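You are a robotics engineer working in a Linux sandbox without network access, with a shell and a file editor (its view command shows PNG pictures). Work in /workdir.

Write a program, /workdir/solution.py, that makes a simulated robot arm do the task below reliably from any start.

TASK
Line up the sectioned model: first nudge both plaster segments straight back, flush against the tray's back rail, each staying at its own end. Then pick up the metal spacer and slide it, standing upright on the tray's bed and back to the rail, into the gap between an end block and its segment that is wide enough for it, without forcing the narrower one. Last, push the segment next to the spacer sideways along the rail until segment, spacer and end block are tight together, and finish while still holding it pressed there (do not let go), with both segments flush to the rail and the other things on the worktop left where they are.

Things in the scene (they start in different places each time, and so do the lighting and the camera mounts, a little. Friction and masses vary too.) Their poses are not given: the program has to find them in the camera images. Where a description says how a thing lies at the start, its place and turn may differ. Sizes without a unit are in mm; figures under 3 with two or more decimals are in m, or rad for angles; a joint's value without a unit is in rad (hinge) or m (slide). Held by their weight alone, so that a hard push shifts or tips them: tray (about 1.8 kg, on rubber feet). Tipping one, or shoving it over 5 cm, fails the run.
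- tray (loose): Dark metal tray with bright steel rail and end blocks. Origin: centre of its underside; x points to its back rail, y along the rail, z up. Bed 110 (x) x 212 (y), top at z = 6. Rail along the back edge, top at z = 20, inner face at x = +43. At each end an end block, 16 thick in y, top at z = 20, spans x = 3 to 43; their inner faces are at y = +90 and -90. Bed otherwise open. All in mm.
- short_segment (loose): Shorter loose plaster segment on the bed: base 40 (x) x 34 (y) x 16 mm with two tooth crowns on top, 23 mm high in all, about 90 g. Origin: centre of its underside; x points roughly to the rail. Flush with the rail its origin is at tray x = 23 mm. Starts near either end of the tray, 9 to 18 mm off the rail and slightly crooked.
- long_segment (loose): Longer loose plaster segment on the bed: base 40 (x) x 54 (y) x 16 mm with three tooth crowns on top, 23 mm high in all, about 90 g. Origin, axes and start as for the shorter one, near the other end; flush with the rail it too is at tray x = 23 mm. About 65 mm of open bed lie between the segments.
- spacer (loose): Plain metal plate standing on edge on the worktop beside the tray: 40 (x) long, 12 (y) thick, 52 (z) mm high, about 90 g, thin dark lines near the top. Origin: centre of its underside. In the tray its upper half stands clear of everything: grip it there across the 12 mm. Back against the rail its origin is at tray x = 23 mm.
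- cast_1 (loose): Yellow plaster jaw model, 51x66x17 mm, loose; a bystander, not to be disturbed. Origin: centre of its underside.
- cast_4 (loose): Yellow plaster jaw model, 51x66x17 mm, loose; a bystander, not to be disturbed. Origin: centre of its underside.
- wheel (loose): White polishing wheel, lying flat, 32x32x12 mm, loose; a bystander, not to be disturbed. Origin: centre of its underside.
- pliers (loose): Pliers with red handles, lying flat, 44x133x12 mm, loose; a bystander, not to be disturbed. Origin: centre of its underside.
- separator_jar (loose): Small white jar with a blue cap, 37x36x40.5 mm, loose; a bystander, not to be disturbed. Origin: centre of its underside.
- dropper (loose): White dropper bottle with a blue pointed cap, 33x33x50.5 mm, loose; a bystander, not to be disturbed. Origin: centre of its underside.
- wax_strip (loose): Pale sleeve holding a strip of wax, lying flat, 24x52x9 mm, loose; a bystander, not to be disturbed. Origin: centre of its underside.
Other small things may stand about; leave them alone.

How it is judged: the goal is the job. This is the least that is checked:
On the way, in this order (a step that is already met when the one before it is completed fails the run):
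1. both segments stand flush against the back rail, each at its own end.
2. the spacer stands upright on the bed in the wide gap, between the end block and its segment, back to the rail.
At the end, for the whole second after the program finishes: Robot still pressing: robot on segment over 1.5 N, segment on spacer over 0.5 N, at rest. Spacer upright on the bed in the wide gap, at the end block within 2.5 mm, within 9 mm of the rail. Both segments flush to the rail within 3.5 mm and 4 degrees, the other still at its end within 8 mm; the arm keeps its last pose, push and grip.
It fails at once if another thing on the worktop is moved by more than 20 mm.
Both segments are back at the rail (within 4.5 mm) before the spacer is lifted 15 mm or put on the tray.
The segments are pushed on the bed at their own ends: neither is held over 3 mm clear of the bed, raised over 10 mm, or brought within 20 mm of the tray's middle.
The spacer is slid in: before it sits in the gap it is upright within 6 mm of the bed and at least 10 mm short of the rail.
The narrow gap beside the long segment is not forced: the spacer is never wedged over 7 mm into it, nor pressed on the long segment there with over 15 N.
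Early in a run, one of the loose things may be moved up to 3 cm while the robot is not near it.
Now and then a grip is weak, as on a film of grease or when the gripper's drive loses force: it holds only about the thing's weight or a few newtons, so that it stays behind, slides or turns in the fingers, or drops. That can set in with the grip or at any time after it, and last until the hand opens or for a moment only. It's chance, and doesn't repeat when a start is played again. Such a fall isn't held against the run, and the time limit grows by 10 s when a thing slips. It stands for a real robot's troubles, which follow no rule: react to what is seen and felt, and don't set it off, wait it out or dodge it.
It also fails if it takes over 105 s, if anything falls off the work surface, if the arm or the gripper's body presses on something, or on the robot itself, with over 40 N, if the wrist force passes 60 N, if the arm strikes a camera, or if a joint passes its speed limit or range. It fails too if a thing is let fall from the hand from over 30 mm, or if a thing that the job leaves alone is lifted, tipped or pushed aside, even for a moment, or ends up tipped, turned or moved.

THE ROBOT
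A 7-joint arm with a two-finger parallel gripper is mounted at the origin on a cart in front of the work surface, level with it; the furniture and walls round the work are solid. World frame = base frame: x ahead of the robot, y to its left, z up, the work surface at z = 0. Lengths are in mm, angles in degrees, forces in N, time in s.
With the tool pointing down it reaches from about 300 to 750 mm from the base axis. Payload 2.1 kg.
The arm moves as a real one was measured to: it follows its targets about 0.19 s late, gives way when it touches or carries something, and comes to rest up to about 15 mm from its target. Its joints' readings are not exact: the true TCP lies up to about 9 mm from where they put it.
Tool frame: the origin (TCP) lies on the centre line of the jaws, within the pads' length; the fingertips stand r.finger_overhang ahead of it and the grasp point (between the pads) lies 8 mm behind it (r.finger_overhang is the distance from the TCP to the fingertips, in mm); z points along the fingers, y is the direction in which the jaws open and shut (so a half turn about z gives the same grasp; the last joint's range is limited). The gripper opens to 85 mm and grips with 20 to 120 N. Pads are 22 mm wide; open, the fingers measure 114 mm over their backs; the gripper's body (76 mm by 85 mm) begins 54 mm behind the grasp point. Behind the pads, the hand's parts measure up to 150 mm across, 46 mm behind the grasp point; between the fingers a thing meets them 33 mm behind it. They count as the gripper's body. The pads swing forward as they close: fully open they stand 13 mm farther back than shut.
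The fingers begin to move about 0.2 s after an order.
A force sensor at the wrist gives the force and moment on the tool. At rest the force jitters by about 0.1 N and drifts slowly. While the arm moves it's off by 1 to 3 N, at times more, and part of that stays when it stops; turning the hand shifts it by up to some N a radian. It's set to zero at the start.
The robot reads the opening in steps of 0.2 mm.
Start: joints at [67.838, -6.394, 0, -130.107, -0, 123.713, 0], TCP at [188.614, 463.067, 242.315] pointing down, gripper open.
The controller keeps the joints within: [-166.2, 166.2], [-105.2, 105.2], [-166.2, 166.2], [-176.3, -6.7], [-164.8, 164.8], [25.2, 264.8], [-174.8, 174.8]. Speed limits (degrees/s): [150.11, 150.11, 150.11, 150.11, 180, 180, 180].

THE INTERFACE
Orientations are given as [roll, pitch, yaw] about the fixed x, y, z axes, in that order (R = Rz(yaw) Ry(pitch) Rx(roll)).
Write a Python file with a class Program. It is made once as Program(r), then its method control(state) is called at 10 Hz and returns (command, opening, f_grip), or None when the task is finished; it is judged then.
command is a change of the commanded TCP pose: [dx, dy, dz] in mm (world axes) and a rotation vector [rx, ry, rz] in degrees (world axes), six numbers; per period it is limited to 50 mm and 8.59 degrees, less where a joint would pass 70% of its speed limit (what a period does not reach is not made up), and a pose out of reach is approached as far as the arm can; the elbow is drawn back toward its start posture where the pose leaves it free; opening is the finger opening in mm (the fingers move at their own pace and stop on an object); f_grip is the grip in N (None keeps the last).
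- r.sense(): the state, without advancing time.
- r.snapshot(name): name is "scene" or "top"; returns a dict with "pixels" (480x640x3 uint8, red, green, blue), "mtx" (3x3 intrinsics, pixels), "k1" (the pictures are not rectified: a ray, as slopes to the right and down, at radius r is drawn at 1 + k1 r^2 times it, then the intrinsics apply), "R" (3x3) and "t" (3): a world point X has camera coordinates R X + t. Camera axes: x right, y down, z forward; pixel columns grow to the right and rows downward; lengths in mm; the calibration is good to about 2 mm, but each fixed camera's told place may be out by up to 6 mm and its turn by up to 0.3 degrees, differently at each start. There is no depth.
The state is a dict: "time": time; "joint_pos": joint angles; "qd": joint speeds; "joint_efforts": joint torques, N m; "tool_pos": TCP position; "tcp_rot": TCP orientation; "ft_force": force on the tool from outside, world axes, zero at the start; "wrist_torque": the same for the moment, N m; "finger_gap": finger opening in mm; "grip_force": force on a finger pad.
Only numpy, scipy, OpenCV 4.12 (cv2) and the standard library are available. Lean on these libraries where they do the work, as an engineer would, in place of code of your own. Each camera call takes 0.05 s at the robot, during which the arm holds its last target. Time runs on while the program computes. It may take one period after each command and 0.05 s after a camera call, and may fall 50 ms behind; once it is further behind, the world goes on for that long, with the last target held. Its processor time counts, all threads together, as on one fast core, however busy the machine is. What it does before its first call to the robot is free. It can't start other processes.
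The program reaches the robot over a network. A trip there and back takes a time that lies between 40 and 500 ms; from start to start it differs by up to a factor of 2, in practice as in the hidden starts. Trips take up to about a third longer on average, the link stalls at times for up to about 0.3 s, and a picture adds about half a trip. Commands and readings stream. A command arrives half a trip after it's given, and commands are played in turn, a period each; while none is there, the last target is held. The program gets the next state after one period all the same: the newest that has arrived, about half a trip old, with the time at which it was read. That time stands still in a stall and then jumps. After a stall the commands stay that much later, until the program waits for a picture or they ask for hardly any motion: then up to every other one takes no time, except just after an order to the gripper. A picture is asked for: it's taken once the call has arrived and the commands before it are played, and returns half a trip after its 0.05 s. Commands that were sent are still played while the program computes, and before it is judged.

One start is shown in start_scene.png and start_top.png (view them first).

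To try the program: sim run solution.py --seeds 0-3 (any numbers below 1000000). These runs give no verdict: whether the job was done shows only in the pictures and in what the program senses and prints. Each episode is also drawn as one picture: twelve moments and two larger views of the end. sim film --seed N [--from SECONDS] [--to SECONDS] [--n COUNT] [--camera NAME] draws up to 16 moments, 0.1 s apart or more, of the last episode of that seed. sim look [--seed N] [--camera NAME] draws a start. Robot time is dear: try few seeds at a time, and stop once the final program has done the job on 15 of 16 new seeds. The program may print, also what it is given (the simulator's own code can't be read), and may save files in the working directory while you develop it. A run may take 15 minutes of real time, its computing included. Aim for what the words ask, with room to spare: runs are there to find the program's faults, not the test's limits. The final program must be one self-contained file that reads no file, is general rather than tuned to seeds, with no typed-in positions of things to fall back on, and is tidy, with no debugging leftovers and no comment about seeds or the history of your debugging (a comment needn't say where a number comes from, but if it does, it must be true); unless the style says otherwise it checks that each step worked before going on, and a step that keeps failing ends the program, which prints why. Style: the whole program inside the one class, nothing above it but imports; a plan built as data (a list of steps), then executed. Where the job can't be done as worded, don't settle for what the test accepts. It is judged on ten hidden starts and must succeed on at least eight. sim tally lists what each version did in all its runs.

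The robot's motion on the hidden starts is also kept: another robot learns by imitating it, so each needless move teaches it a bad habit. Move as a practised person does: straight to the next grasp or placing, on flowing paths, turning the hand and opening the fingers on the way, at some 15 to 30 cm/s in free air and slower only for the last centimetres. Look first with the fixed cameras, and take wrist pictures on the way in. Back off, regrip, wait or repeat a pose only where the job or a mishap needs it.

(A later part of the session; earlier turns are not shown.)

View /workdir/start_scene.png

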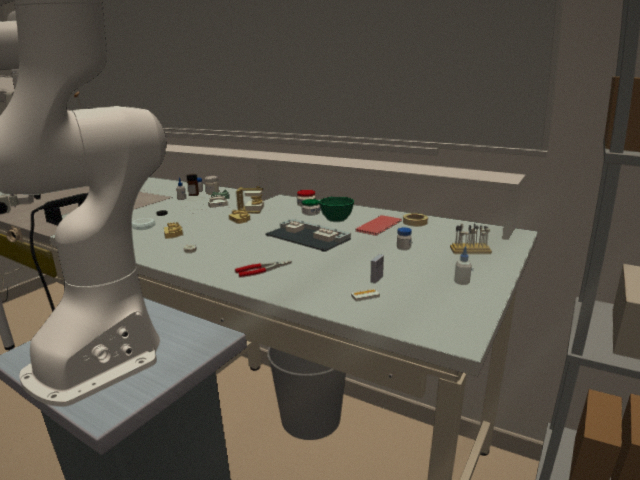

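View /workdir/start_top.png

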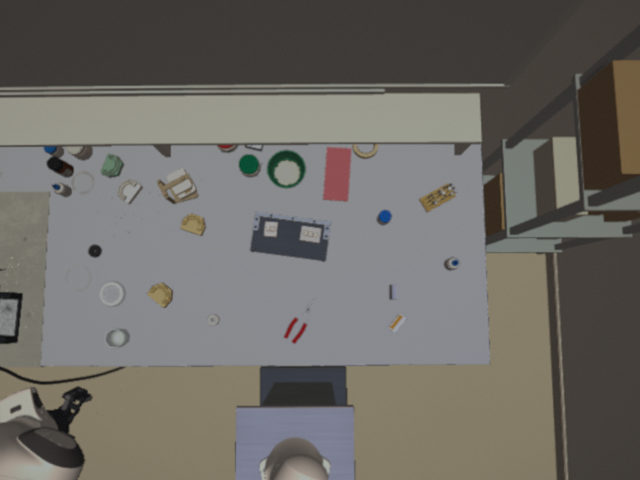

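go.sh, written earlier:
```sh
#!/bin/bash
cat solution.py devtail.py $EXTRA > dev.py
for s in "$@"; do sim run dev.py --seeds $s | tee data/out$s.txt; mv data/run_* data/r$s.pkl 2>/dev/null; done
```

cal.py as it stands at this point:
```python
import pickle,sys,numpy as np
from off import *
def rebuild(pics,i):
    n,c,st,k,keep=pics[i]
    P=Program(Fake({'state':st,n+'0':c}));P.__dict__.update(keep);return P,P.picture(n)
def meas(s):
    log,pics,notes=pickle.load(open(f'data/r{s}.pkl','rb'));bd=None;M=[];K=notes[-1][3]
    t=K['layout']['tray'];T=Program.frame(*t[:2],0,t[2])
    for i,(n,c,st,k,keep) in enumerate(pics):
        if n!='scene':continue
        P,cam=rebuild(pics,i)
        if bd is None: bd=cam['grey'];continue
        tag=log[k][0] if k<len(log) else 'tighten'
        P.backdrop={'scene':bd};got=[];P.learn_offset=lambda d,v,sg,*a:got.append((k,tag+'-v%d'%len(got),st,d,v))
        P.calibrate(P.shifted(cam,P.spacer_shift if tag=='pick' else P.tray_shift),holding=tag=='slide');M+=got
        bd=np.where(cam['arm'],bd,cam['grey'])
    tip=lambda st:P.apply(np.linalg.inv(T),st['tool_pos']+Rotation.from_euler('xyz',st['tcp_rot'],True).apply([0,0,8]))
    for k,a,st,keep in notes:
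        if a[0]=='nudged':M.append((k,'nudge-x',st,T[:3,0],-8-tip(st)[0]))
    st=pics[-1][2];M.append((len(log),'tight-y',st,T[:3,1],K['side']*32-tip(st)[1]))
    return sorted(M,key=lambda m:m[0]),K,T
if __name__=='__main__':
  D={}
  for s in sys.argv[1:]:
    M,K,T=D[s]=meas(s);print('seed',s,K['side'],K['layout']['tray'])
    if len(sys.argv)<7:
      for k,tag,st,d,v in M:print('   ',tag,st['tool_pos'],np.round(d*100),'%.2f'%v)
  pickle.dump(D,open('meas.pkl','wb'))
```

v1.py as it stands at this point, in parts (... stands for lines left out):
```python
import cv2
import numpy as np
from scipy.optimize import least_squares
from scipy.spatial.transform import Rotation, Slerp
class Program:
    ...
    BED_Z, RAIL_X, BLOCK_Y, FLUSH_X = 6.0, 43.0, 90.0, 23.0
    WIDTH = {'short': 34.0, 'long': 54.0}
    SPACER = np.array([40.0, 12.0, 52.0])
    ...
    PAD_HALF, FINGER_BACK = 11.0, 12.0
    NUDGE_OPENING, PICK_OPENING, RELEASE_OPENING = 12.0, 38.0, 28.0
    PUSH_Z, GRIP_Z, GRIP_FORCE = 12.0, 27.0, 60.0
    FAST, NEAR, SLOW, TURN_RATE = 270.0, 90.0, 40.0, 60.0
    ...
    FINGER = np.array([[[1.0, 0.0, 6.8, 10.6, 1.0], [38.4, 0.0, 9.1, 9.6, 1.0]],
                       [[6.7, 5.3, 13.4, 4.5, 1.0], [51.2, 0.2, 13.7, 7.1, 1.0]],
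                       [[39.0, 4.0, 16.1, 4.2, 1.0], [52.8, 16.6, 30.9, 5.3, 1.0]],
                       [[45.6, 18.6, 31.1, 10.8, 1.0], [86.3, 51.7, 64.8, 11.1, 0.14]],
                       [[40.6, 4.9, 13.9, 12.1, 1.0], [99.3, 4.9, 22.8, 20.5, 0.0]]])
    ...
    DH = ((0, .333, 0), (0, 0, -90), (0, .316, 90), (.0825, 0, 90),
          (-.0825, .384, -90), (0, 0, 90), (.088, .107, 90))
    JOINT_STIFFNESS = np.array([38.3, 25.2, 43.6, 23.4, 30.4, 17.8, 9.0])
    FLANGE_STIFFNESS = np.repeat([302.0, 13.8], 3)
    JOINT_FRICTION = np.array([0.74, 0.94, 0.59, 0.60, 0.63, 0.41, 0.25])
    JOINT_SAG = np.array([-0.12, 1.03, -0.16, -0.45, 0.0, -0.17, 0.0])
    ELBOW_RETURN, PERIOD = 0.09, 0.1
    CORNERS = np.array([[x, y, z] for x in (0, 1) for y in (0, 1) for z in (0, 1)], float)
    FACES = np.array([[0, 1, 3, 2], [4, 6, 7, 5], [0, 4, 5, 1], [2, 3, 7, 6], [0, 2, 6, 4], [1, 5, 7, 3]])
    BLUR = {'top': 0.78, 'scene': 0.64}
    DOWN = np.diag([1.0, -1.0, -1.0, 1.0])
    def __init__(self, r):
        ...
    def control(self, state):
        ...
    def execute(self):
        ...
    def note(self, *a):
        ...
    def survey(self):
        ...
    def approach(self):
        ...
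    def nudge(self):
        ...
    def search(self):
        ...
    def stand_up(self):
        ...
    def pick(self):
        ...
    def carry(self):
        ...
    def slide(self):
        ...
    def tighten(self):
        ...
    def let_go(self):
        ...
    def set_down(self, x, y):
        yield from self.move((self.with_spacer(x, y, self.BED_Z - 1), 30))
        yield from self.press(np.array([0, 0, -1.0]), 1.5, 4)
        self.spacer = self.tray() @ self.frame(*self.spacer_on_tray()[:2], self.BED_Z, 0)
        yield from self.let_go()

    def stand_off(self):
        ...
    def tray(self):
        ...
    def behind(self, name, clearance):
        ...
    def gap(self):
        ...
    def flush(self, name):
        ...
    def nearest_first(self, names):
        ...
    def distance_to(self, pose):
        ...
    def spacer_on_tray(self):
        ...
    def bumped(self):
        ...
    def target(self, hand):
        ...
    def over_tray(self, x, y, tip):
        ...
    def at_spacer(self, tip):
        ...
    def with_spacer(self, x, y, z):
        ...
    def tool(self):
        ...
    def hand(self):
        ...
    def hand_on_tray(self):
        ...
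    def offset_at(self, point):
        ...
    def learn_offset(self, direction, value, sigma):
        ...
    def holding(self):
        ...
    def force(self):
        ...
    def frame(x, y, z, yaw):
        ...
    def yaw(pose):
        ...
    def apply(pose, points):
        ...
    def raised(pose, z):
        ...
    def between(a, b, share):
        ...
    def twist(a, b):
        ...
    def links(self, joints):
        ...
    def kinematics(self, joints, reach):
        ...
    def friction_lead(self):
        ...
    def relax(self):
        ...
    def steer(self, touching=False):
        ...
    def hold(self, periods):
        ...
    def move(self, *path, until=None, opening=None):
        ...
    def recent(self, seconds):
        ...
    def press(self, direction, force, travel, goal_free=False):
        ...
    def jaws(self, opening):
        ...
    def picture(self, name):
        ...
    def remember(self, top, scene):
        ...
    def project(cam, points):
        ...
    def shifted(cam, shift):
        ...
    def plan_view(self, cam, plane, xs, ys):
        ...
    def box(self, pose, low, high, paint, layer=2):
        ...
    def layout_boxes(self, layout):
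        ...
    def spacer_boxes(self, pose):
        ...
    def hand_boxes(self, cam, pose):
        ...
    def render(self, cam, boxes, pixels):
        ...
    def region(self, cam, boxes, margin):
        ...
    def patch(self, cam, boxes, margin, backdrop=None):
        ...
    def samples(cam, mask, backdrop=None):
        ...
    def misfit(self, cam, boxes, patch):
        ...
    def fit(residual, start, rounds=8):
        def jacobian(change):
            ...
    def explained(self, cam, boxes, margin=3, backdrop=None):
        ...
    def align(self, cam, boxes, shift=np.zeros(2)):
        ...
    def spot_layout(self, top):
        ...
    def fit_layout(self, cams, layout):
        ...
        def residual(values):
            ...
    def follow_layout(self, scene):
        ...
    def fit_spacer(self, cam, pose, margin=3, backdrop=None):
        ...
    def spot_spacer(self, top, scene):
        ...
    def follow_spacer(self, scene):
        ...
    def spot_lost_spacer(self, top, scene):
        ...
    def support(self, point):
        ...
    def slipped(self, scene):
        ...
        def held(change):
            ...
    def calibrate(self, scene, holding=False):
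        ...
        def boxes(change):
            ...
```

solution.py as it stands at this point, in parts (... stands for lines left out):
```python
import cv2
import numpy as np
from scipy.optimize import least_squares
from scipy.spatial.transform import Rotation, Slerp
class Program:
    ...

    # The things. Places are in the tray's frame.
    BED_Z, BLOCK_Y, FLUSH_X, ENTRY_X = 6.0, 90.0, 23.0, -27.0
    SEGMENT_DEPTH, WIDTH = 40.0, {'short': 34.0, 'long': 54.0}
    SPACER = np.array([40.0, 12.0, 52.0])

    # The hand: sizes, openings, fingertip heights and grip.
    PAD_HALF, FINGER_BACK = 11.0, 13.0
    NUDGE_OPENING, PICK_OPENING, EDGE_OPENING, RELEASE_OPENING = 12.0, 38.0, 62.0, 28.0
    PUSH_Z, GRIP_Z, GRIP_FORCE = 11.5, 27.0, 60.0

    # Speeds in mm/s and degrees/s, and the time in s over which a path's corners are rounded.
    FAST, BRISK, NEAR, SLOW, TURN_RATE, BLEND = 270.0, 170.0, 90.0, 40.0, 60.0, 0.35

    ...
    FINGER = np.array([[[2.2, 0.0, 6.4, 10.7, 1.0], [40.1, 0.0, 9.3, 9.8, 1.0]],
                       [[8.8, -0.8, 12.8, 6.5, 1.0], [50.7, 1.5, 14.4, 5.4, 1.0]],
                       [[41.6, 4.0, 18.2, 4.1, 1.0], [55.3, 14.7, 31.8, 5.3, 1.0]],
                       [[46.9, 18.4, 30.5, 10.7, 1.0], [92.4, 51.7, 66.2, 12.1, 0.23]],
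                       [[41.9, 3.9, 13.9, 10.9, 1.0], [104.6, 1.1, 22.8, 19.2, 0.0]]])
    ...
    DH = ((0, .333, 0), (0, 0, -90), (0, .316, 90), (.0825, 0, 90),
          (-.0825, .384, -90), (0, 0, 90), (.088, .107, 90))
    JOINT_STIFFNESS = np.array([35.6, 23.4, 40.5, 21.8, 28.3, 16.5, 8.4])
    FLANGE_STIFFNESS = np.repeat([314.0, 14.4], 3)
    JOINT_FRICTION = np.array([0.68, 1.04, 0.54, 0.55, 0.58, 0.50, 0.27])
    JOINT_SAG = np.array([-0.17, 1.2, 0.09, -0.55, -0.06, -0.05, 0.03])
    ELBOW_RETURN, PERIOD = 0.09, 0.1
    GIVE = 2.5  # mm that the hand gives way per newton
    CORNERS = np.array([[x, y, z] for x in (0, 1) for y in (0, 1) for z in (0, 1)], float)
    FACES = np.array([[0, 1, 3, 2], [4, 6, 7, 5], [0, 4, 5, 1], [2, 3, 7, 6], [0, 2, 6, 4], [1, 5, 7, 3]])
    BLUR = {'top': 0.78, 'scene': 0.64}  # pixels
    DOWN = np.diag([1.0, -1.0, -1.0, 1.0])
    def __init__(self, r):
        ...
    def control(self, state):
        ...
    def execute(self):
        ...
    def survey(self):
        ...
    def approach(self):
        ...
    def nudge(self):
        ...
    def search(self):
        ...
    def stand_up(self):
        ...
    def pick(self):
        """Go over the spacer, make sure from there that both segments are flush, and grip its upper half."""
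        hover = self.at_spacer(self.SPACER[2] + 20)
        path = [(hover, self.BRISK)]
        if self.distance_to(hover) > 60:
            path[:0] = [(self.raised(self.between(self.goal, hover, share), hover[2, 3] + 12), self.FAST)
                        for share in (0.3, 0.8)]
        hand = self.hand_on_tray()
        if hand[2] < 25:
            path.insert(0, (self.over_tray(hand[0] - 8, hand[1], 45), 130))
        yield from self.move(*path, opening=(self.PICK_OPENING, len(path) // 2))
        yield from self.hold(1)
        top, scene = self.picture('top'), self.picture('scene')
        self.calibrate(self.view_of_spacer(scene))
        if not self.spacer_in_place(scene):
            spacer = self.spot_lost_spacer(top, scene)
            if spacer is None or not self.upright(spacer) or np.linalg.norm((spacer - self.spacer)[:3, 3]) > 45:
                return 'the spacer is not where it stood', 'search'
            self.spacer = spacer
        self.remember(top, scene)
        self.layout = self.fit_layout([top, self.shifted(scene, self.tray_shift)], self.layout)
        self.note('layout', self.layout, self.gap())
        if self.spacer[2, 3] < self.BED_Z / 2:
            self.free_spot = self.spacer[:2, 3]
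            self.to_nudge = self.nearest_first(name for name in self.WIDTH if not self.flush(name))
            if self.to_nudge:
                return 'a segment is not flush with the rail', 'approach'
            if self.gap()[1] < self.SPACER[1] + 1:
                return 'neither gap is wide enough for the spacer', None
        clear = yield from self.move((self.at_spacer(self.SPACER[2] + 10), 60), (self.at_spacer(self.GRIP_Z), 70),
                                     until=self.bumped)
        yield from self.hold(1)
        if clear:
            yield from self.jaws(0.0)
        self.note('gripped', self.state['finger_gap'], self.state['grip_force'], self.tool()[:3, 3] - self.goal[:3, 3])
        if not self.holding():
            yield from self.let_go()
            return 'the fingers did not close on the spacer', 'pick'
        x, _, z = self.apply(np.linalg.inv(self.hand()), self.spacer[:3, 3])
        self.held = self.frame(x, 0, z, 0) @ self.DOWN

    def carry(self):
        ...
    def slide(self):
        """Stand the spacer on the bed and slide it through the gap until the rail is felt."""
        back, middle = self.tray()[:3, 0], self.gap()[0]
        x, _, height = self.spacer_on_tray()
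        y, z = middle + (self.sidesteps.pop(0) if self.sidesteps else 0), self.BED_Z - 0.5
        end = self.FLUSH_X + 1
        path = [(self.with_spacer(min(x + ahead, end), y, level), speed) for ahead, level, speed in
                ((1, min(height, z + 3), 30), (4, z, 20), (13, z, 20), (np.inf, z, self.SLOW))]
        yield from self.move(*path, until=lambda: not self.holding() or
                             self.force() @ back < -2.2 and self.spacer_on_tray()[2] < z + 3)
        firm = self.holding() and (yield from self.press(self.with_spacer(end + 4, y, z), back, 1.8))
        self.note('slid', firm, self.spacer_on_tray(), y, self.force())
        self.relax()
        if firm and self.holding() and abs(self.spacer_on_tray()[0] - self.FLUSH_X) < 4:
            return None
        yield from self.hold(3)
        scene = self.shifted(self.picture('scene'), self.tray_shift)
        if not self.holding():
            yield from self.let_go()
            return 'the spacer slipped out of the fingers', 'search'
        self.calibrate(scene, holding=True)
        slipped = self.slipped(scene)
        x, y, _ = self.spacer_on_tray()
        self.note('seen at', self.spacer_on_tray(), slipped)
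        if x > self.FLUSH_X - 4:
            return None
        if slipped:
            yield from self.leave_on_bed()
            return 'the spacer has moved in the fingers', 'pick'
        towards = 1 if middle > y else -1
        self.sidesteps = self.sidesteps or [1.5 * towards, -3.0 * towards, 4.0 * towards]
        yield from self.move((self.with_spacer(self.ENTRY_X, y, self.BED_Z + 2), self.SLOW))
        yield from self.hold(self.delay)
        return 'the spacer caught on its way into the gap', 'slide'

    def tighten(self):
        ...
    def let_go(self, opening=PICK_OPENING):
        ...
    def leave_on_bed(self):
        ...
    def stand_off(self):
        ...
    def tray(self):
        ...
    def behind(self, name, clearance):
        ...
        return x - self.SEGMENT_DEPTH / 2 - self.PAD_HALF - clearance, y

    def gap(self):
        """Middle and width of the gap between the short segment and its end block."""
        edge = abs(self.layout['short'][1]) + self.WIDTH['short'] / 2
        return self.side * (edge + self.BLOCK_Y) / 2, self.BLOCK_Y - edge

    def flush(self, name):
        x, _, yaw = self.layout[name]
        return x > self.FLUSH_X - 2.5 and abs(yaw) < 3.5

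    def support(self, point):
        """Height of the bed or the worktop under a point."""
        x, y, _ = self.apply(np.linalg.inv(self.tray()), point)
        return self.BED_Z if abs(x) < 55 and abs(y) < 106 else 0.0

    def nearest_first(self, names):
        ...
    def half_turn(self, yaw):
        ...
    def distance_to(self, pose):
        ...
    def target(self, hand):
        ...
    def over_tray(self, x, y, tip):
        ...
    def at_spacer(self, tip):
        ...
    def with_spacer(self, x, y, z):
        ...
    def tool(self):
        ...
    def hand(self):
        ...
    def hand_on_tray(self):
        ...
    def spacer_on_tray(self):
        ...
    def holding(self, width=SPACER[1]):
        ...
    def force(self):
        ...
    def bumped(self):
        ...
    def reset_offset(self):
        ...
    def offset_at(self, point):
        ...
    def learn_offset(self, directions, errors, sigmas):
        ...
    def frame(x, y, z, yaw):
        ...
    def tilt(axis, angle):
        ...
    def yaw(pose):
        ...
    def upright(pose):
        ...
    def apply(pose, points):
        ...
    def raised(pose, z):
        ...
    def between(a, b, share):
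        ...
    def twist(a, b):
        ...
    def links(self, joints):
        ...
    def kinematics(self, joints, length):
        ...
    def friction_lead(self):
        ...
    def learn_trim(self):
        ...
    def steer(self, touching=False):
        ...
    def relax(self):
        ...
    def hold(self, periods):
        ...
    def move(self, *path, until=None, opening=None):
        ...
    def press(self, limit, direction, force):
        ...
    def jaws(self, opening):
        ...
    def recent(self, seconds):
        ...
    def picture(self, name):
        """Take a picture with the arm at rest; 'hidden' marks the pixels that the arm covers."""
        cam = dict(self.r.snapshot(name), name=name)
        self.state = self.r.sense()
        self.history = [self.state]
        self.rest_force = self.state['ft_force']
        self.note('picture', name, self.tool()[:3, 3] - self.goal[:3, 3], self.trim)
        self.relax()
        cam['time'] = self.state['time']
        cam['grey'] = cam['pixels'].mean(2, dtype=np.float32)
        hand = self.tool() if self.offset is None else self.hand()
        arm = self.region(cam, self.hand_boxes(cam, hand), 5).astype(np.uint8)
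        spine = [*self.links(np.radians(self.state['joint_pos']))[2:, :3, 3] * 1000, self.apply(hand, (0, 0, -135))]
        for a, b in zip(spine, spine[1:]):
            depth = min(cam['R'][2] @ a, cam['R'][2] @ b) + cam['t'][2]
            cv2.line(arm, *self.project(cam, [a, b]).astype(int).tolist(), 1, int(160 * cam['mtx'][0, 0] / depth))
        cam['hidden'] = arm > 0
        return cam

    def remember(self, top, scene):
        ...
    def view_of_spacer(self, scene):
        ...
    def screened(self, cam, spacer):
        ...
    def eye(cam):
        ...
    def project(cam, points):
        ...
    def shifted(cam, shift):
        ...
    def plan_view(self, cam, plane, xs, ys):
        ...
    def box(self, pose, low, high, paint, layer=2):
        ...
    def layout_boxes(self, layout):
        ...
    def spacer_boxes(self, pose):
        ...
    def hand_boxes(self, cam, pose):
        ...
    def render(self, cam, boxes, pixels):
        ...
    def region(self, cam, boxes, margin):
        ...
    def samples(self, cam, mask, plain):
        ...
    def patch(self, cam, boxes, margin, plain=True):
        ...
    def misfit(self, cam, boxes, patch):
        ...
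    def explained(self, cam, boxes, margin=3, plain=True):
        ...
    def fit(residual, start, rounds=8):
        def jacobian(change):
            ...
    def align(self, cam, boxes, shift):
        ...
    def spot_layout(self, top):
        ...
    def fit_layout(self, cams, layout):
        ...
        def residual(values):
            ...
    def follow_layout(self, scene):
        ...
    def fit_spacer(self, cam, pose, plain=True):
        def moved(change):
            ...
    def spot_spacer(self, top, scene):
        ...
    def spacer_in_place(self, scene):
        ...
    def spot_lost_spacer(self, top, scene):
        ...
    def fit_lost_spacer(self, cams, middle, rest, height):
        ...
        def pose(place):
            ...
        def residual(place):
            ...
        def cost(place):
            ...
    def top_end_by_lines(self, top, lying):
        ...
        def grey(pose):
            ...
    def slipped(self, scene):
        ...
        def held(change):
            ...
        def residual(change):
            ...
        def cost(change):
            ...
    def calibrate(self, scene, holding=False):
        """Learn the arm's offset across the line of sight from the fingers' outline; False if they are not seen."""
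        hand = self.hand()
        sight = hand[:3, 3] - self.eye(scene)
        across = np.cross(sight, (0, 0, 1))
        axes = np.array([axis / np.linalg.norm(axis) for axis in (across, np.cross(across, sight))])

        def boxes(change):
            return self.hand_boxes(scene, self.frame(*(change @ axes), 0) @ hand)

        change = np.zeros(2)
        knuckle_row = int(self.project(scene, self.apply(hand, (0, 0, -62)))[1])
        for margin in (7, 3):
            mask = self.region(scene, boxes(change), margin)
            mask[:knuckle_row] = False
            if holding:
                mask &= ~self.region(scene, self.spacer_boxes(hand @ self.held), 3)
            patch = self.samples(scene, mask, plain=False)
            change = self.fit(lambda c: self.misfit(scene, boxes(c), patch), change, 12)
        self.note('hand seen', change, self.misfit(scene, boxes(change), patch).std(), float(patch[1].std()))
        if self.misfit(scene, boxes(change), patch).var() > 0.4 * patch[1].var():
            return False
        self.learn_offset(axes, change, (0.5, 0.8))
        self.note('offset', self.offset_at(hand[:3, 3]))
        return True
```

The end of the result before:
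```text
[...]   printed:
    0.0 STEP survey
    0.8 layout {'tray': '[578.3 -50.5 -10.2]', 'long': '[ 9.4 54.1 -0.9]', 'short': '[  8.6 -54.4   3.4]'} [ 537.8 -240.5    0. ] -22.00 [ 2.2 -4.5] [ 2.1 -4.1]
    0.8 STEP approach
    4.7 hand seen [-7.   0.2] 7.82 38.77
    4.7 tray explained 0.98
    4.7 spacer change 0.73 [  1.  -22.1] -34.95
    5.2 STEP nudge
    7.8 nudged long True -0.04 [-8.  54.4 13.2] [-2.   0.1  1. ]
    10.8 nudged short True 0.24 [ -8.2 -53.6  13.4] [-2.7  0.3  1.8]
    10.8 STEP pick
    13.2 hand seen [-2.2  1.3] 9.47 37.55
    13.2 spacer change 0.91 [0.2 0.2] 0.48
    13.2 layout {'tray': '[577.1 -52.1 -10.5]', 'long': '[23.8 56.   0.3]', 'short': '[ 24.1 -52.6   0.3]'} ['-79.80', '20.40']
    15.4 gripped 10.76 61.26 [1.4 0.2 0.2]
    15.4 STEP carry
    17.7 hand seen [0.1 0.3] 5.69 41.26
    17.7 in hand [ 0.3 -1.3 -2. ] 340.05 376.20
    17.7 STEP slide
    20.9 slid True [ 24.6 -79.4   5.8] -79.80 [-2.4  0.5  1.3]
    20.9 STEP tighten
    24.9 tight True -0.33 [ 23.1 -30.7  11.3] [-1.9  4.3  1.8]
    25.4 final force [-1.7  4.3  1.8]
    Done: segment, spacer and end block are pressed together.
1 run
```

```bash
cd /workdir; export OMP_NUM_THREADS=1 OPENBLAS_NUM_THREADS=1
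cat > dbg.py <<'E'
from cal import *
def over(s,i,sc=4):
    log,pics,notes=pickle.load(open(f'data/r{s}.pkl','rb'));P,cam=rebuild(pics,i)
    if cam['name']=='scene':cam=P.shifted(cam,P.tray_shift)
    u,v=P.project(cam,[*P.layout['tray'][:2],30]).astype(int);u0,v0=u-65,v-60
    im=cv2.resize(np.clip(cam['pixels'][v0:v0+120,u0:u0+160,::-1]*1.5,0,255).astype(np.uint8),None,fx=sc,fy=sc,interpolation=cv2.INTER_CUBIC)
    m=cv2.resize(cam['hidden'][v0:v0+120,u0:u0+160].astype(np.uint8),None,fx=sc,fy=sc,interpolation=0)
    cv2.drawContours(im,cv2.findContours(m,0,1)[0],-1,(0,0,255),1);return im
L=[over(*map(int,a.split(':'))) for a in sys.argv[1:]]
while len(L)%3:L.append(L[0]*0)
cv2.imwrite('z.png',cv2.vconcat([cv2.hconcat(L[i:i+3]) for i in range(0,len(L),3)]))
E
python3 dbg.py 10:3 10:4 10:5 20:2 20:5 20:6; sed -i 's/cam\[.arm.\]/cam["hidden"]/' cal.py handfit.py; sed -i 's/P.learn_offset=lambda.*/P.learn_offset=lambda ds,vs,sg:[got.append((k,tag+"-v%d"%len(got),st,d,v+d@P.offset_at(st["tool_pos"]))) for d,v in zip(ds,vs)]/; s/\*32-/*31-/' cal.py; python3 cal.py 20 10 2
```

View /workdir/z.png

```text
seed 20 1.0 [521.9  56.    0.7]
    nudge-v0 [486.4 110.5  61.5] [ 65. -76.   0.] -1.18
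    nudge-v1 [486.4 110.5  61.5] [23. 19. 95.] -2.64
    nudge-x [518.2 110.6  26.5] [100.   1.   0.] -4.95
    nudge-x [518.2   3.6  25.5] [100.   1.   0.] -3.66
    pick-v0 [ 470.1 -318.5   84.2] [ 34. -94.   0.] 1.26
    pick-v1 [ 470.1 -318.5   84.2] [32. 12. 94.] 0.92
    slide-v0 [500.1 138.1  52.7] [ 66. -75.   0.] -1.74
    slide-v1 [500.1 138.1  52.7] [23. 20. 95.] -0.60
    tighten-v0 [548.5  89.   23.3] [ 61. -79.   0.] -1.49
    tighten-v1 [548.5  89.   23.3] [25. 19. 95.] -0.52
    tight-y [548.5  89.   23.3] [ -1. 100.   0.] -1.62
seed 10 -1.0 [577.1 -52.1 -10.5]
    nudge-v0 [553.3   9.5  60.7] [ 55. -83.   0.] -6.97
    nudge-v1 [553.3   9.5  60.7] [25. 17. 95.] 0.20
    nudge-x [582.4  -2.5  24.5] [ 98. -18.   0.] -4.17
    nudge-x [ 562.4 -108.5   24.6] [ 98. -18.   0.] -3.83
    pick-v0 [ 544.5 -269.    83.4] [ 35. -94.   0.] -8.42
    pick-v1 [ 544.5 -269.    83.4] [30. 11. 95.] 1.71
    slide-v0 [ 539.3 -132.5   51.4] [ 47. -88.   0.] -7.41
    slide-v1 [ 539.3 -132.5   51.4] [29. 15. 94.] 1.41
    tighten-v0 [595.6 -94.6  22.1] [ 47. -88.   0.] -8.18
    tighten-v1 [595.6 -94.6  22.1] [29. 16. 94.] 1.80
    tight-y [595.6 -94.6  22.1] [18. 98.  0.] 7.39
seed 2 -1.0 [584.3 -16.1 -11.8]
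    nudge-v0 [561.8  45.7  60.5] [ 59. -81.   0.] -3.02
    nudge-v1 [561.8  45.7  60.5] [25. 18. 95.] 1.95
    nudge-x [585.9  36.6  23. ] [ 98. -20.   0.] 1.25
    nudge-x [561.9 -72.6  24. ] [ 98. -20.   0.] 2.36
    pick-v0 [ 516.7 -323.8   82.7] [ 34. -94.   0.] -4.44
    pick-v1 [ 516.7 -323.8   82.7] [32. 12. 94.] 2.21
    slide-v0 [539.9 -94.3  51.4] [ 52. -86.   0.] -3.86
    slide-v1 [539.9 -94.3  51.4] [29. 17. 94.] 3.13
    tighten-v0 [597.3 -59.7  22.1] [ 52. -86.   0.] -4.52
    tighten-v1 [597.3 -59.7  22.1] [29. 18. 94.] 3.94
    tight-y [597.3 -59.7  22.1] [20. 98.  0.] 8.99
```

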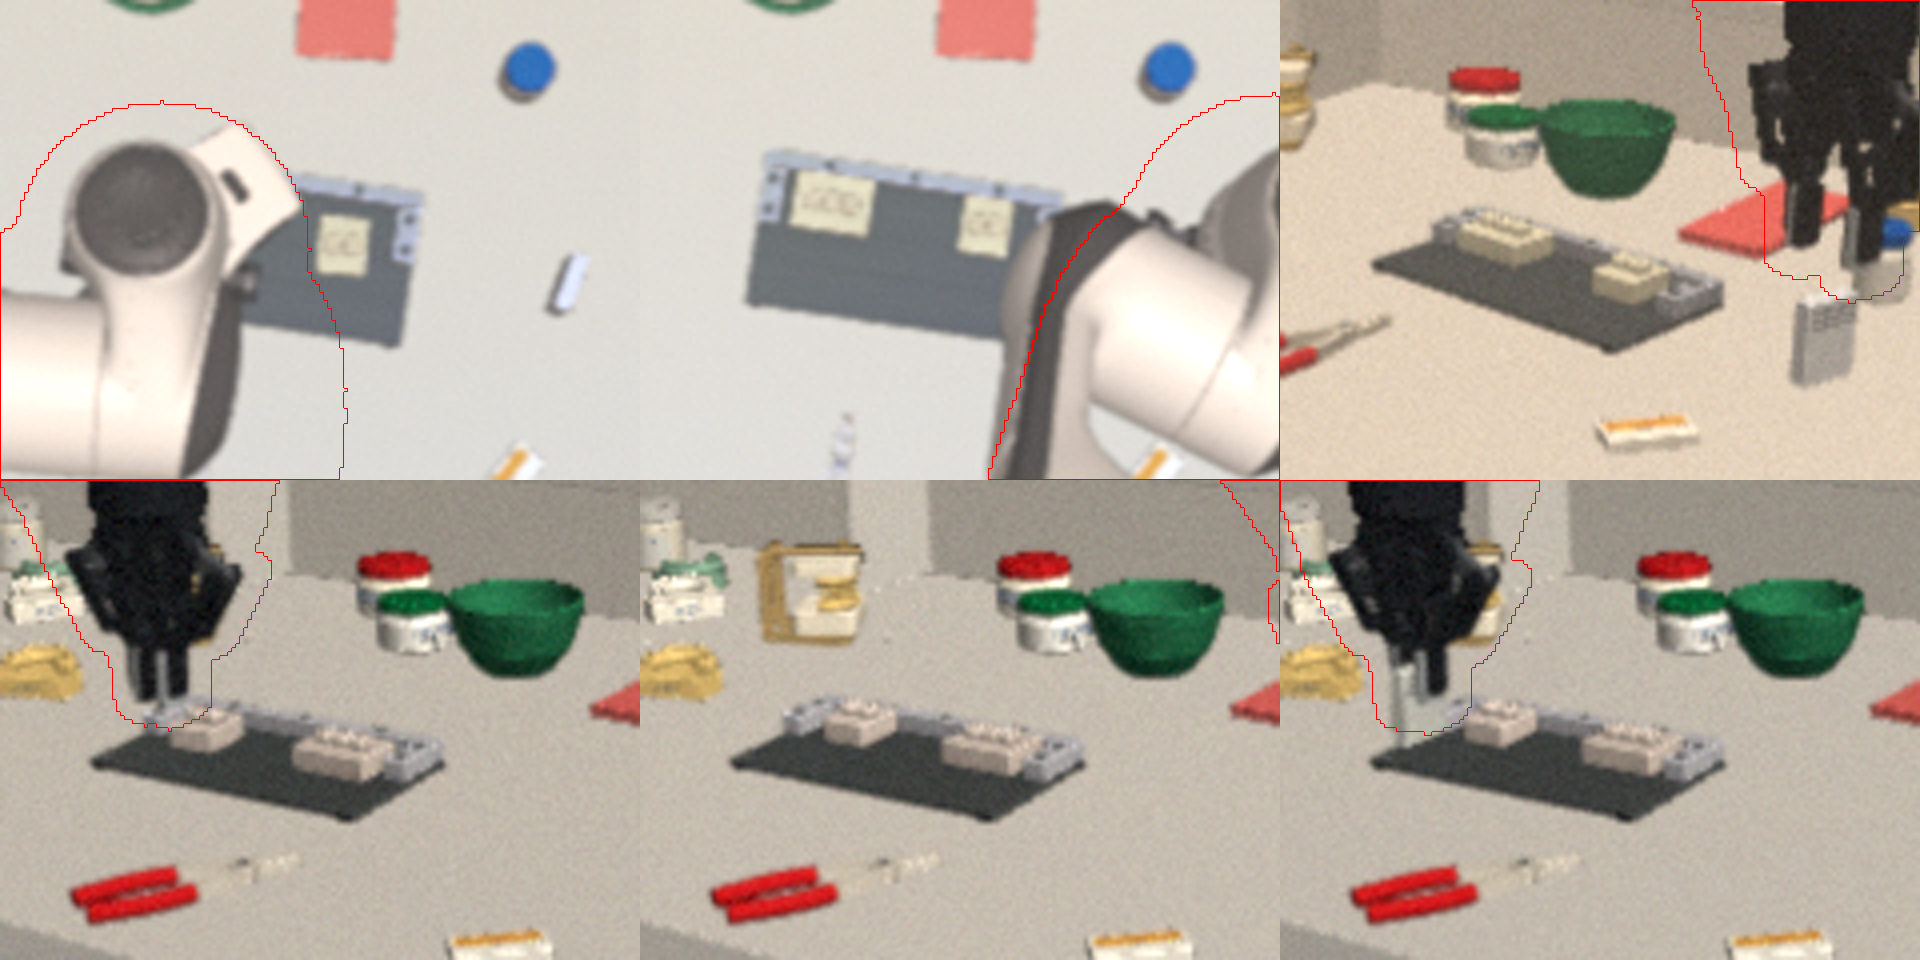

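```bash
cd /workdir; export OMP_NUM_THREADS=1 OPENBLAS_NUM_THREADS=1
python3 - <<'E'
s=open('solution.py').read()
old=s[s.index("        spine = [*self.links"):s.index("            depth = min(cam")]
s=s.replace(old,"""        links = self.links(np.radians(self.state['joint_pos']))
        elbow, wrist, side_plate = links[3, :3, 3], links[4, :3, 3], self.apply(links[4], (0, 0.065, 0))
        spine = 1000 * np.array([links[1, :3, 3], links[2, :3, 3], elbow, side_plate, wrist, *links[6:, :3, 3]])
        spine = [*spine, self.apply(hand, (0, 0, -135))]
        for a, b in zip(spine, spine[1:]):
""").replace("""        spine = 1000 * np.array([links[1, :3, 3], links[2, :3, 3], elbow, side_plate, wrist, *links[6:, :3, 3]])
        spine = [*spine, self.apply(hand, (0, 0, -135))]
""","""        above_hand = self.apply(links[6], (0, 0, -0.107))
        spine = [*1000 * np.array([links[2, :3, 3], elbow, side_plate, wrist, above_hand]), self.apply(hand, (0, 0, -135))]
""")
open('solution.py','w').write(s)
E
python3 dbg.py 10:3 10:4 10:5; python3 cal.py 0 1 5 8 2 20 10 >/dev/null
cat > kal.py <<'E'
import pickle,numpy as np,itertools
np.set_printoptions(precision=1,suppress=True,linewidth=200)
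D=pickle.load(open('meas.pkl','rb'))
def run(sl,tu,mu,s0,s1,sp,last):
    E=[];S=[]
    for s,(M,K,T) in D.items():
        c=K['centre'];turn=np.array([-c[1],c[0],0,0,1,0,-1,0,0]);x=turn*mu;C=np.diag([5,5,3]+[sl]*6)**2+tu**2*np.outer(turn,turn)
        for k,tag,st,d,v in M:
            h=np.kron([1,*(st['tool_pos'][:2]-c)],d)
            if tag=='tight-y':E.append(v-h@x);S.append(K['side'])
            if tag.startswith('ti'):continue
            sg=.4 if tag=='nudge-x' else (s0 if tag[-1]=='0' else s1)*(sp if tag.startswith('pick') else 1)*(last if tag=='slide-v0' else 1)
            g=C@h/(h@C@h+sg**2);x=x+g*(v-h@x);C=C-np.outer(g,h@C)
    E=np.array(E);S=np.array(S);A=np.c_[S,S*0+1];p=np.linalg.lstsq(A,E)[0];return np.sqrt(((E-p[0]*S)**2).mean()),p,E-p[0]*S
print(run(.004,.01,0,.5,.8,1,1))
R=sorted(((run(*a),a) for a in itertools.product((.002,.004,.008),(.01,),(0,.009),(.3,.5),(.8,1.5),(1,3),(1,.5))),key=lambda r:r[0][0])
for r in R[:6]+R[-2:]:print(r)
E
python3 kal.py
```

View /workdir/z.png

```text
(np.float64(0.8188468948972946), array([-0.6,  0.7]), array([0.7, 0.1, 1.2]))
((np.float64(0.5899967116412725), array([-0.6,  0.5]), array([0.5, 0.1, 0.9])), (0.002, 0.01, 0.009, 0.5, 1.5, 1, 0.5))
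((np.float64(0.5974524365378432), array([-0.6,  0.5]), array([0.5, 0. , 0.9])), (0.002, 0.01, 0.009, 0.5, 0.8, 1, 0.5))
((np.float64(0.5982358994363944), array([-0.6,  0.5]), array([0.5, 0.2, 0.9])), (0.004, 0.01, 0.009, 0.5, 0.8, 3, 0.5))
((np.float64(0.599724420566578), array([-0.6,  0.5]), array([0.5, 0.2, 0.9])), (0.002, 0.01, 0.009, 0.5, 0.8, 3, 0.5))
((np.float64(0.6018102299484646), array([-0.6,  0.5]), array([0.5, 0.2, 0.9])), (0.004, 0.01, 0.009, 0.5, 1.5, 3, 0.5))
((np.float64(0.6025026568843349), array([-0.6,  0.5]), array([0.5, 0.1, 0.9])), (0.004, 0.01, 0.009, 0.5, 1.5, 1, 0.5))
((np.float64(0.9429428015872634), array([-0.6,  0.8]), array([0.8, 0.1, 1.4])), (0.008, 0.01, 0, 0.3, 0.8, 1, 1))
((np.float64(0.9455759341163855), array([-0.6,  0.8]), array([0.8, 0.1, 1.4])), (0.008, 0.01, 0, 0.3, 1.5, 1, 1))
Traceback (most recent call last):
  File "/workdir/cal.py", line 25, in <module>
    M,K,T=D[s]=meas(s);print('seed',s,K['side'],K['layout']['tray'])
               ~~~~^^^
  File "/workdir/cal.py", line 11, in meas
    P,cam=rebuild(pics,i)
          ~~~~~~~^^^^^^^^
  File "/workdir/cal.py", line 5, in rebuild
    P=Program(Fake({'state':st,n+'0':c}));P.__dict__.update(keep);return P,P.picture(n)
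                                                                           ~~~~~~~~~^^^
  File "/workdir/solution.py", line 652, in picture
    hand = self.tool() if self.offset is None else self.hand()
                                                   ~~~~~~~~~^^
  File "/workdir/solution.py", line 436, in hand
    return self.frame(*self.offset_at(self.state['tool_pos']), 0) @ self.tool()
                       ~~~~~~~~~~~~~~^^^^^^^^^^^^^^^^^^^^^^^^
  File "/workdir/solution.py", line 463, in offset_at
    return np.array([1, *(point[:2] - self.centre)]) @ self.offset.reshape(3, 3)
                          ~~~~~~~~~~^~~~~~~~~~~~~
TypeError: unsupported operand type(s) for -: 'float' and 'NoneType'
```

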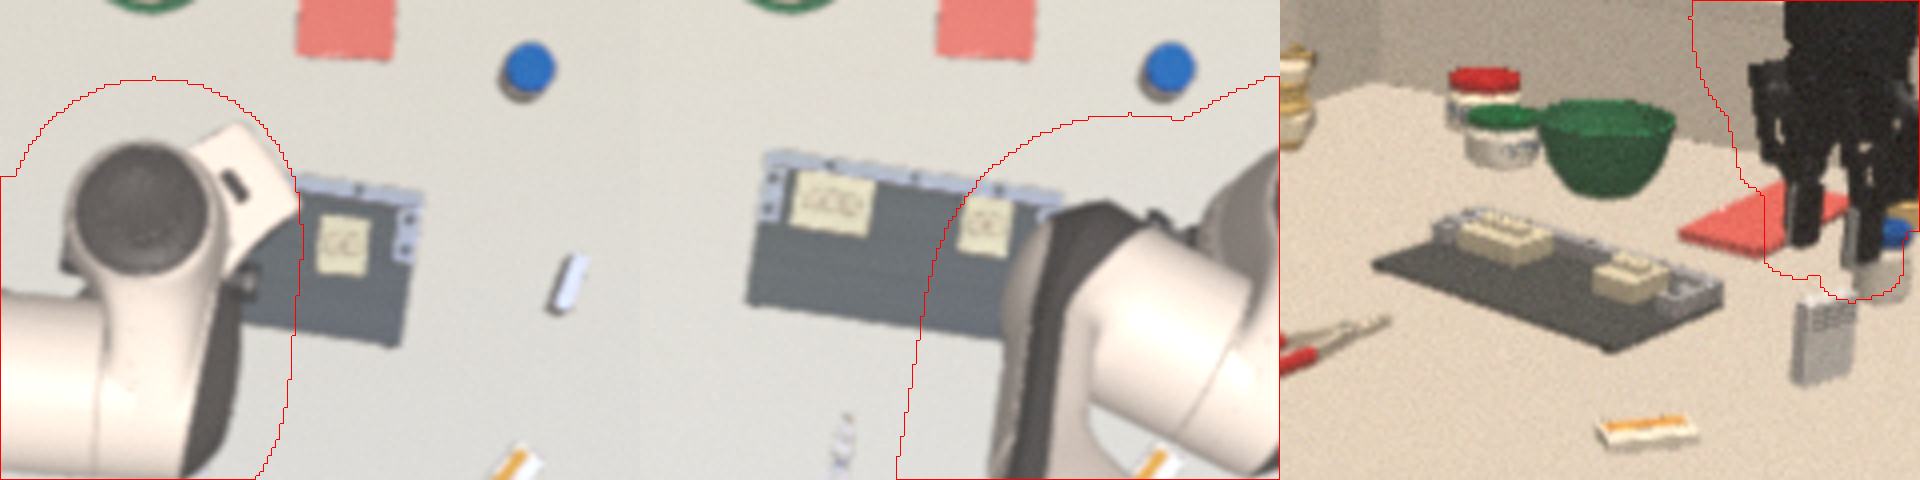

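```bash
cd /workdir; export OMP_NUM_THREADS=1 OPENBLAS_NUM_THREADS=1
python3 - <<'E'
s=open('solution.py').read()
s=s.replace("(0, 0.065, 0)","(0, 0.042, 0)").replace("FINGER_BACK = 11.0, 13.0","FINGER_BACK = 11.0, 12.5")
s=s.replace("self.learn_offset(axes, change, (0.5, 0.8))","self.learn_offset(axes, change, (0.3 if holding else 0.5, 1.2))")
s=s.replace("self.BED_Z - 0.5","self.BED_Z - 1")
s=s.replace("""    def flush(self, name):
        x, _, yaw = self.layout[name]
        return x > self.FLUSH_X - 2.5 and abs(yaw) < 3.5
""","""    def flush(self, name, top):
        \"\"\"Whether a segment was seen at the rail; its turn is less sure where the arm hid it from above.\"\"\"
        x, y, yaw = self.layout[name]
        u, v = self.project(top, self.apply(self.tray(), (x, y, 22))).astype(int)
        return x > self.FLUSH_X - 2.5 and abs(yaw) < (6 if top['hidden'][v, u] else 3.5)
""").replace("self.flush(name))","self.flush(name, top))")
open('solution.py','w').write(s)
E
cat > f_drop.py <<'E'
    AT, FOR, OPEN = 8, 4, 22
    def steer(s, touching=False):
        out = super().steer(touching)
        if s._tag == 'carry':
            s._n = getattr(s, '_n', 0) + 1
            if s.AT <= s._n < s.AT + s.FOR: return out[0], s.OPEN, out[2]
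        return out
E
sed 's/8, 4, 22/0, 8, 15/' f_drop.py > f_stay.py
cat > f_block.py <<'E'
    def carry(s):
        r = yield from super().carry()
        s.offset[1] += 5.5
        return r
E
F='grep -v -e picture -e offset -e layout -e nudged -e explained'
EXTRA=f_drop.py ./go.sh 3 | $F; EXTRA=f_stay.py ./go.sh 4 | $F; EXTRA=f_block.py ./go.sh 6 | $F
```

```text
seed 3: ran (53.0 s, 1.14 s of it while the program computed)
  peaks (forces smoothed over 0.04 s; joint_speed as a share of its limit): {'wrist_N': 5.42, 'joint_speed': 0.66}
  printed:
    0.0 STEP survey
    0.7 STEP approach
    4.5 hand seen [-1.1 -2.3] 8.62 53.71
    4.5 spacer change 0.88 [14.1 -8.1] -21.49
    5.0 STEP nudge
    10.1 STEP pick
    12.7 hand seen [-1.7  1.6] 8.71 51.10
    12.7 spacer change 0.98 [0.6 0.3] 2.47
    14.8 gripped 10.76 61.39 [ 1.7  0.3 -0.1]
    14.8 STEP carry
    Step 'carry': the spacer slipped out of the fingers; going on from 'search'.
    17.3 STEP search
    18.2 lost candidate [ 521.  -166.4  -14.8] 0.00 52.00 189426.89 0.29
    18.2 lost candidate [ 575.7 -135.3  -40.9] 0.00 12.00 603165.11 0.94
    18.2 ends [64.46665954589844, 53.17776870727539]
    20.7 lost candidate [ 520.2 -166.2  -14.2] 0.00 52.00 156261.91 0.24
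    20.7 lost candidate [ 575.6 -135.2  -41. ] 0.00 12.00 595543.47 0.91
    20.7 ends [148.17776489257812, 128.4814910888672]
    20.7 found [ 558.6 -154.9    6. ] [65.6 75.4 -0. ]
    20.7 STEP stand up
    35.1 STEP pick
    38.2 hand seen [-0.3  0.5] 10.45 49.60
    38.2 spacer change 0.97 [10.1  3.5] -10.11
    38.2 lost candidate [ 552.  -238.1  -34.7] 0.00 52.00 3096600.09 0.99
    38.2 lost candidate [ 600.3 -217.4  -64.7] 0.00 12.00 2374671.79 0.77
    40.5 gripped 10.76 61.40 [1.1 0.5 1.1]
    40.5 STEP carry
    42.9 hand seen [0.1 1.6] 7.27 49.82
    42.9 in hand [-1.1 -0.7 -0.7] 341.86 351.11
    42.9 STEP slide
    46.4 slid False [ 28.2 -80.2   6. ] -80.06 [-1.3  0.2  1.8]
    47.1 hand seen [-0.1  2.3] 4.53 43.23
    47.1 in hand [-9.4 -2.5  4.2] 291.54 510.79
    47.1 seen at [ 20.3 -80.3   9. ] True
    47.1 STEP tighten
    51.1 tight True 0.47 [ 23.4 -32.   11.8] [-0.4  4.2  0.5]
    51.6 final force [-0.4  4.1  0.5]
    Done: segment, spacer and end block are pressed together.
1 run
seed 4: ran (41.22 s, 1.02 s of it while the program computed)
  peaks (forces smoothed over 0.04 s; joint_speed as a share of its limit): {'wrist_N': 7.34, 'joint_speed': 0.33}
  printed:
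    0.0 STEP survey
    0.6 STEP approach
    4.6 hand seen [-12.9   0.1] 8.91 47.84
    4.6 spacer change 0.12 [0.3 0.1] -0.37
    5.0 STEP nudge
    10.3 STEP pick
    12.8 hand seen [-2.1  0.3] 10.44 47.08
    12.8 spacer change 0.97 [0.9 0.1] -1.64
    14.9 gripped 10.76 61.76 [1.6 0.5 0. ]
    14.9 STEP carry
    Step 'carry': the spacer slipped out of the fingers; going on from 'search'.
    17.7 STEP search
    18.5 lost candidate [ 545.  -283.7   16.6] 0.00 52.00 534544.67 0.96
    18.5 lost candidate [ 581.2 -267.7  -43. ] 0.00 12.00 205112.23 0.38
    18.5 found [ 545.  -283.7    0. ] [  0.   0. 100.]
    18.5 STEP stand up
    18.5 STEP pick
    20.4 hand seen [-0.2  0.1] 11.07 46.77
    20.4 spacer change 0.97 [-0.2  0.1] 0.24
    22.5 gripped 10.76 61.52 [ 0.6 -1.  -0.2]
    22.5 STEP carry
    25.1 hand seen [1.4 1. ] 3.92 31.40
    25.1 in hand [-0.9 13.  -0.1] 301.03 488.90
    Step 'carry': the spacer has moved in the fingers; going on from 'pick'.
    29.0 STEP pick
    30.3 hand seen [0.2 0.3] 6.05 27.34
    30.3 spacer change 0.97 [0.2 1.2] 1.38
    32.4 gripped 10.76 62.04 [ 1.  -0.8  0. ]
    32.4 STEP carry
    32.4 STEP slide
    35.4 slid True [ 24.6 -81.4   5.9] -81.61 [-2.2  0.2  1.2]
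    35.4 STEP tighten
    39.3 tight True -0.12 [ 21.9 -31.4  11.6] [-0.8  4.7  0.1]
    39.8 final force [-0.8  4.5  0.2]
    Done: segment, spacer and end block are pressed together.
1 run
seed 6: ran (31.36 s, 0.79 s of it while the program computed)
  peaks (forces smoothed over 0.04 s; joint_speed as a share of its limit): {'wrist_N': 7.92, 'joint_speed': 0.17}
  printed:
    0.0 STEP survey
    0.6 STEP approach
    4.5 hand seen [-5.8 -0.4] 5.53 42.80
    4.5 spacer change 0.95 [20.  0.] -13.57
    5.0 STEP nudge
    10.0 STEP pick
    12.8 hand seen [-1.7  0.3] 7.39 42.57
    12.8 spacer change 0.98 [0.8 0.4] 2.55
    14.9 gripped 10.76 61.17 [ 1.2  0.5 -0.3]
    14.9 STEP carry
    18.6 hand seen [-0.3  0.7] 5.57 40.73
    18.6 in hand [-1.6  0.3 -0.3] 281.27 317.54
    18.6 STEP slide
    20.5 slid True [-15.5  81.1   6.5] 81.55 [-7.6  0.2  4.3]
    21.3 hand seen [ 4.5 -0.9] 6.18 41.92
    21.3 in hand [2.3 2.3 3.3] 361.65 448.92
    21.3 seen at [-15.8  78.8   6.6] False
    Step 'slide': the spacer caught on its way into the gap; going on from 'slide'.
    22.5 STEP slide
    25.6 slid True [24.8 83.1  6.3] 83.05 [-2.1  0.2  2. ]
    25.6 STEP tighten
    29.5 tight True 2.08 [22.3 33.6 11.2] [ 0.2 -5.   0.6]
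    30.0 final force [ 0.1 -4.9  0.6]
    Done: segment, spacer and end block are pressed together.
1 run
```

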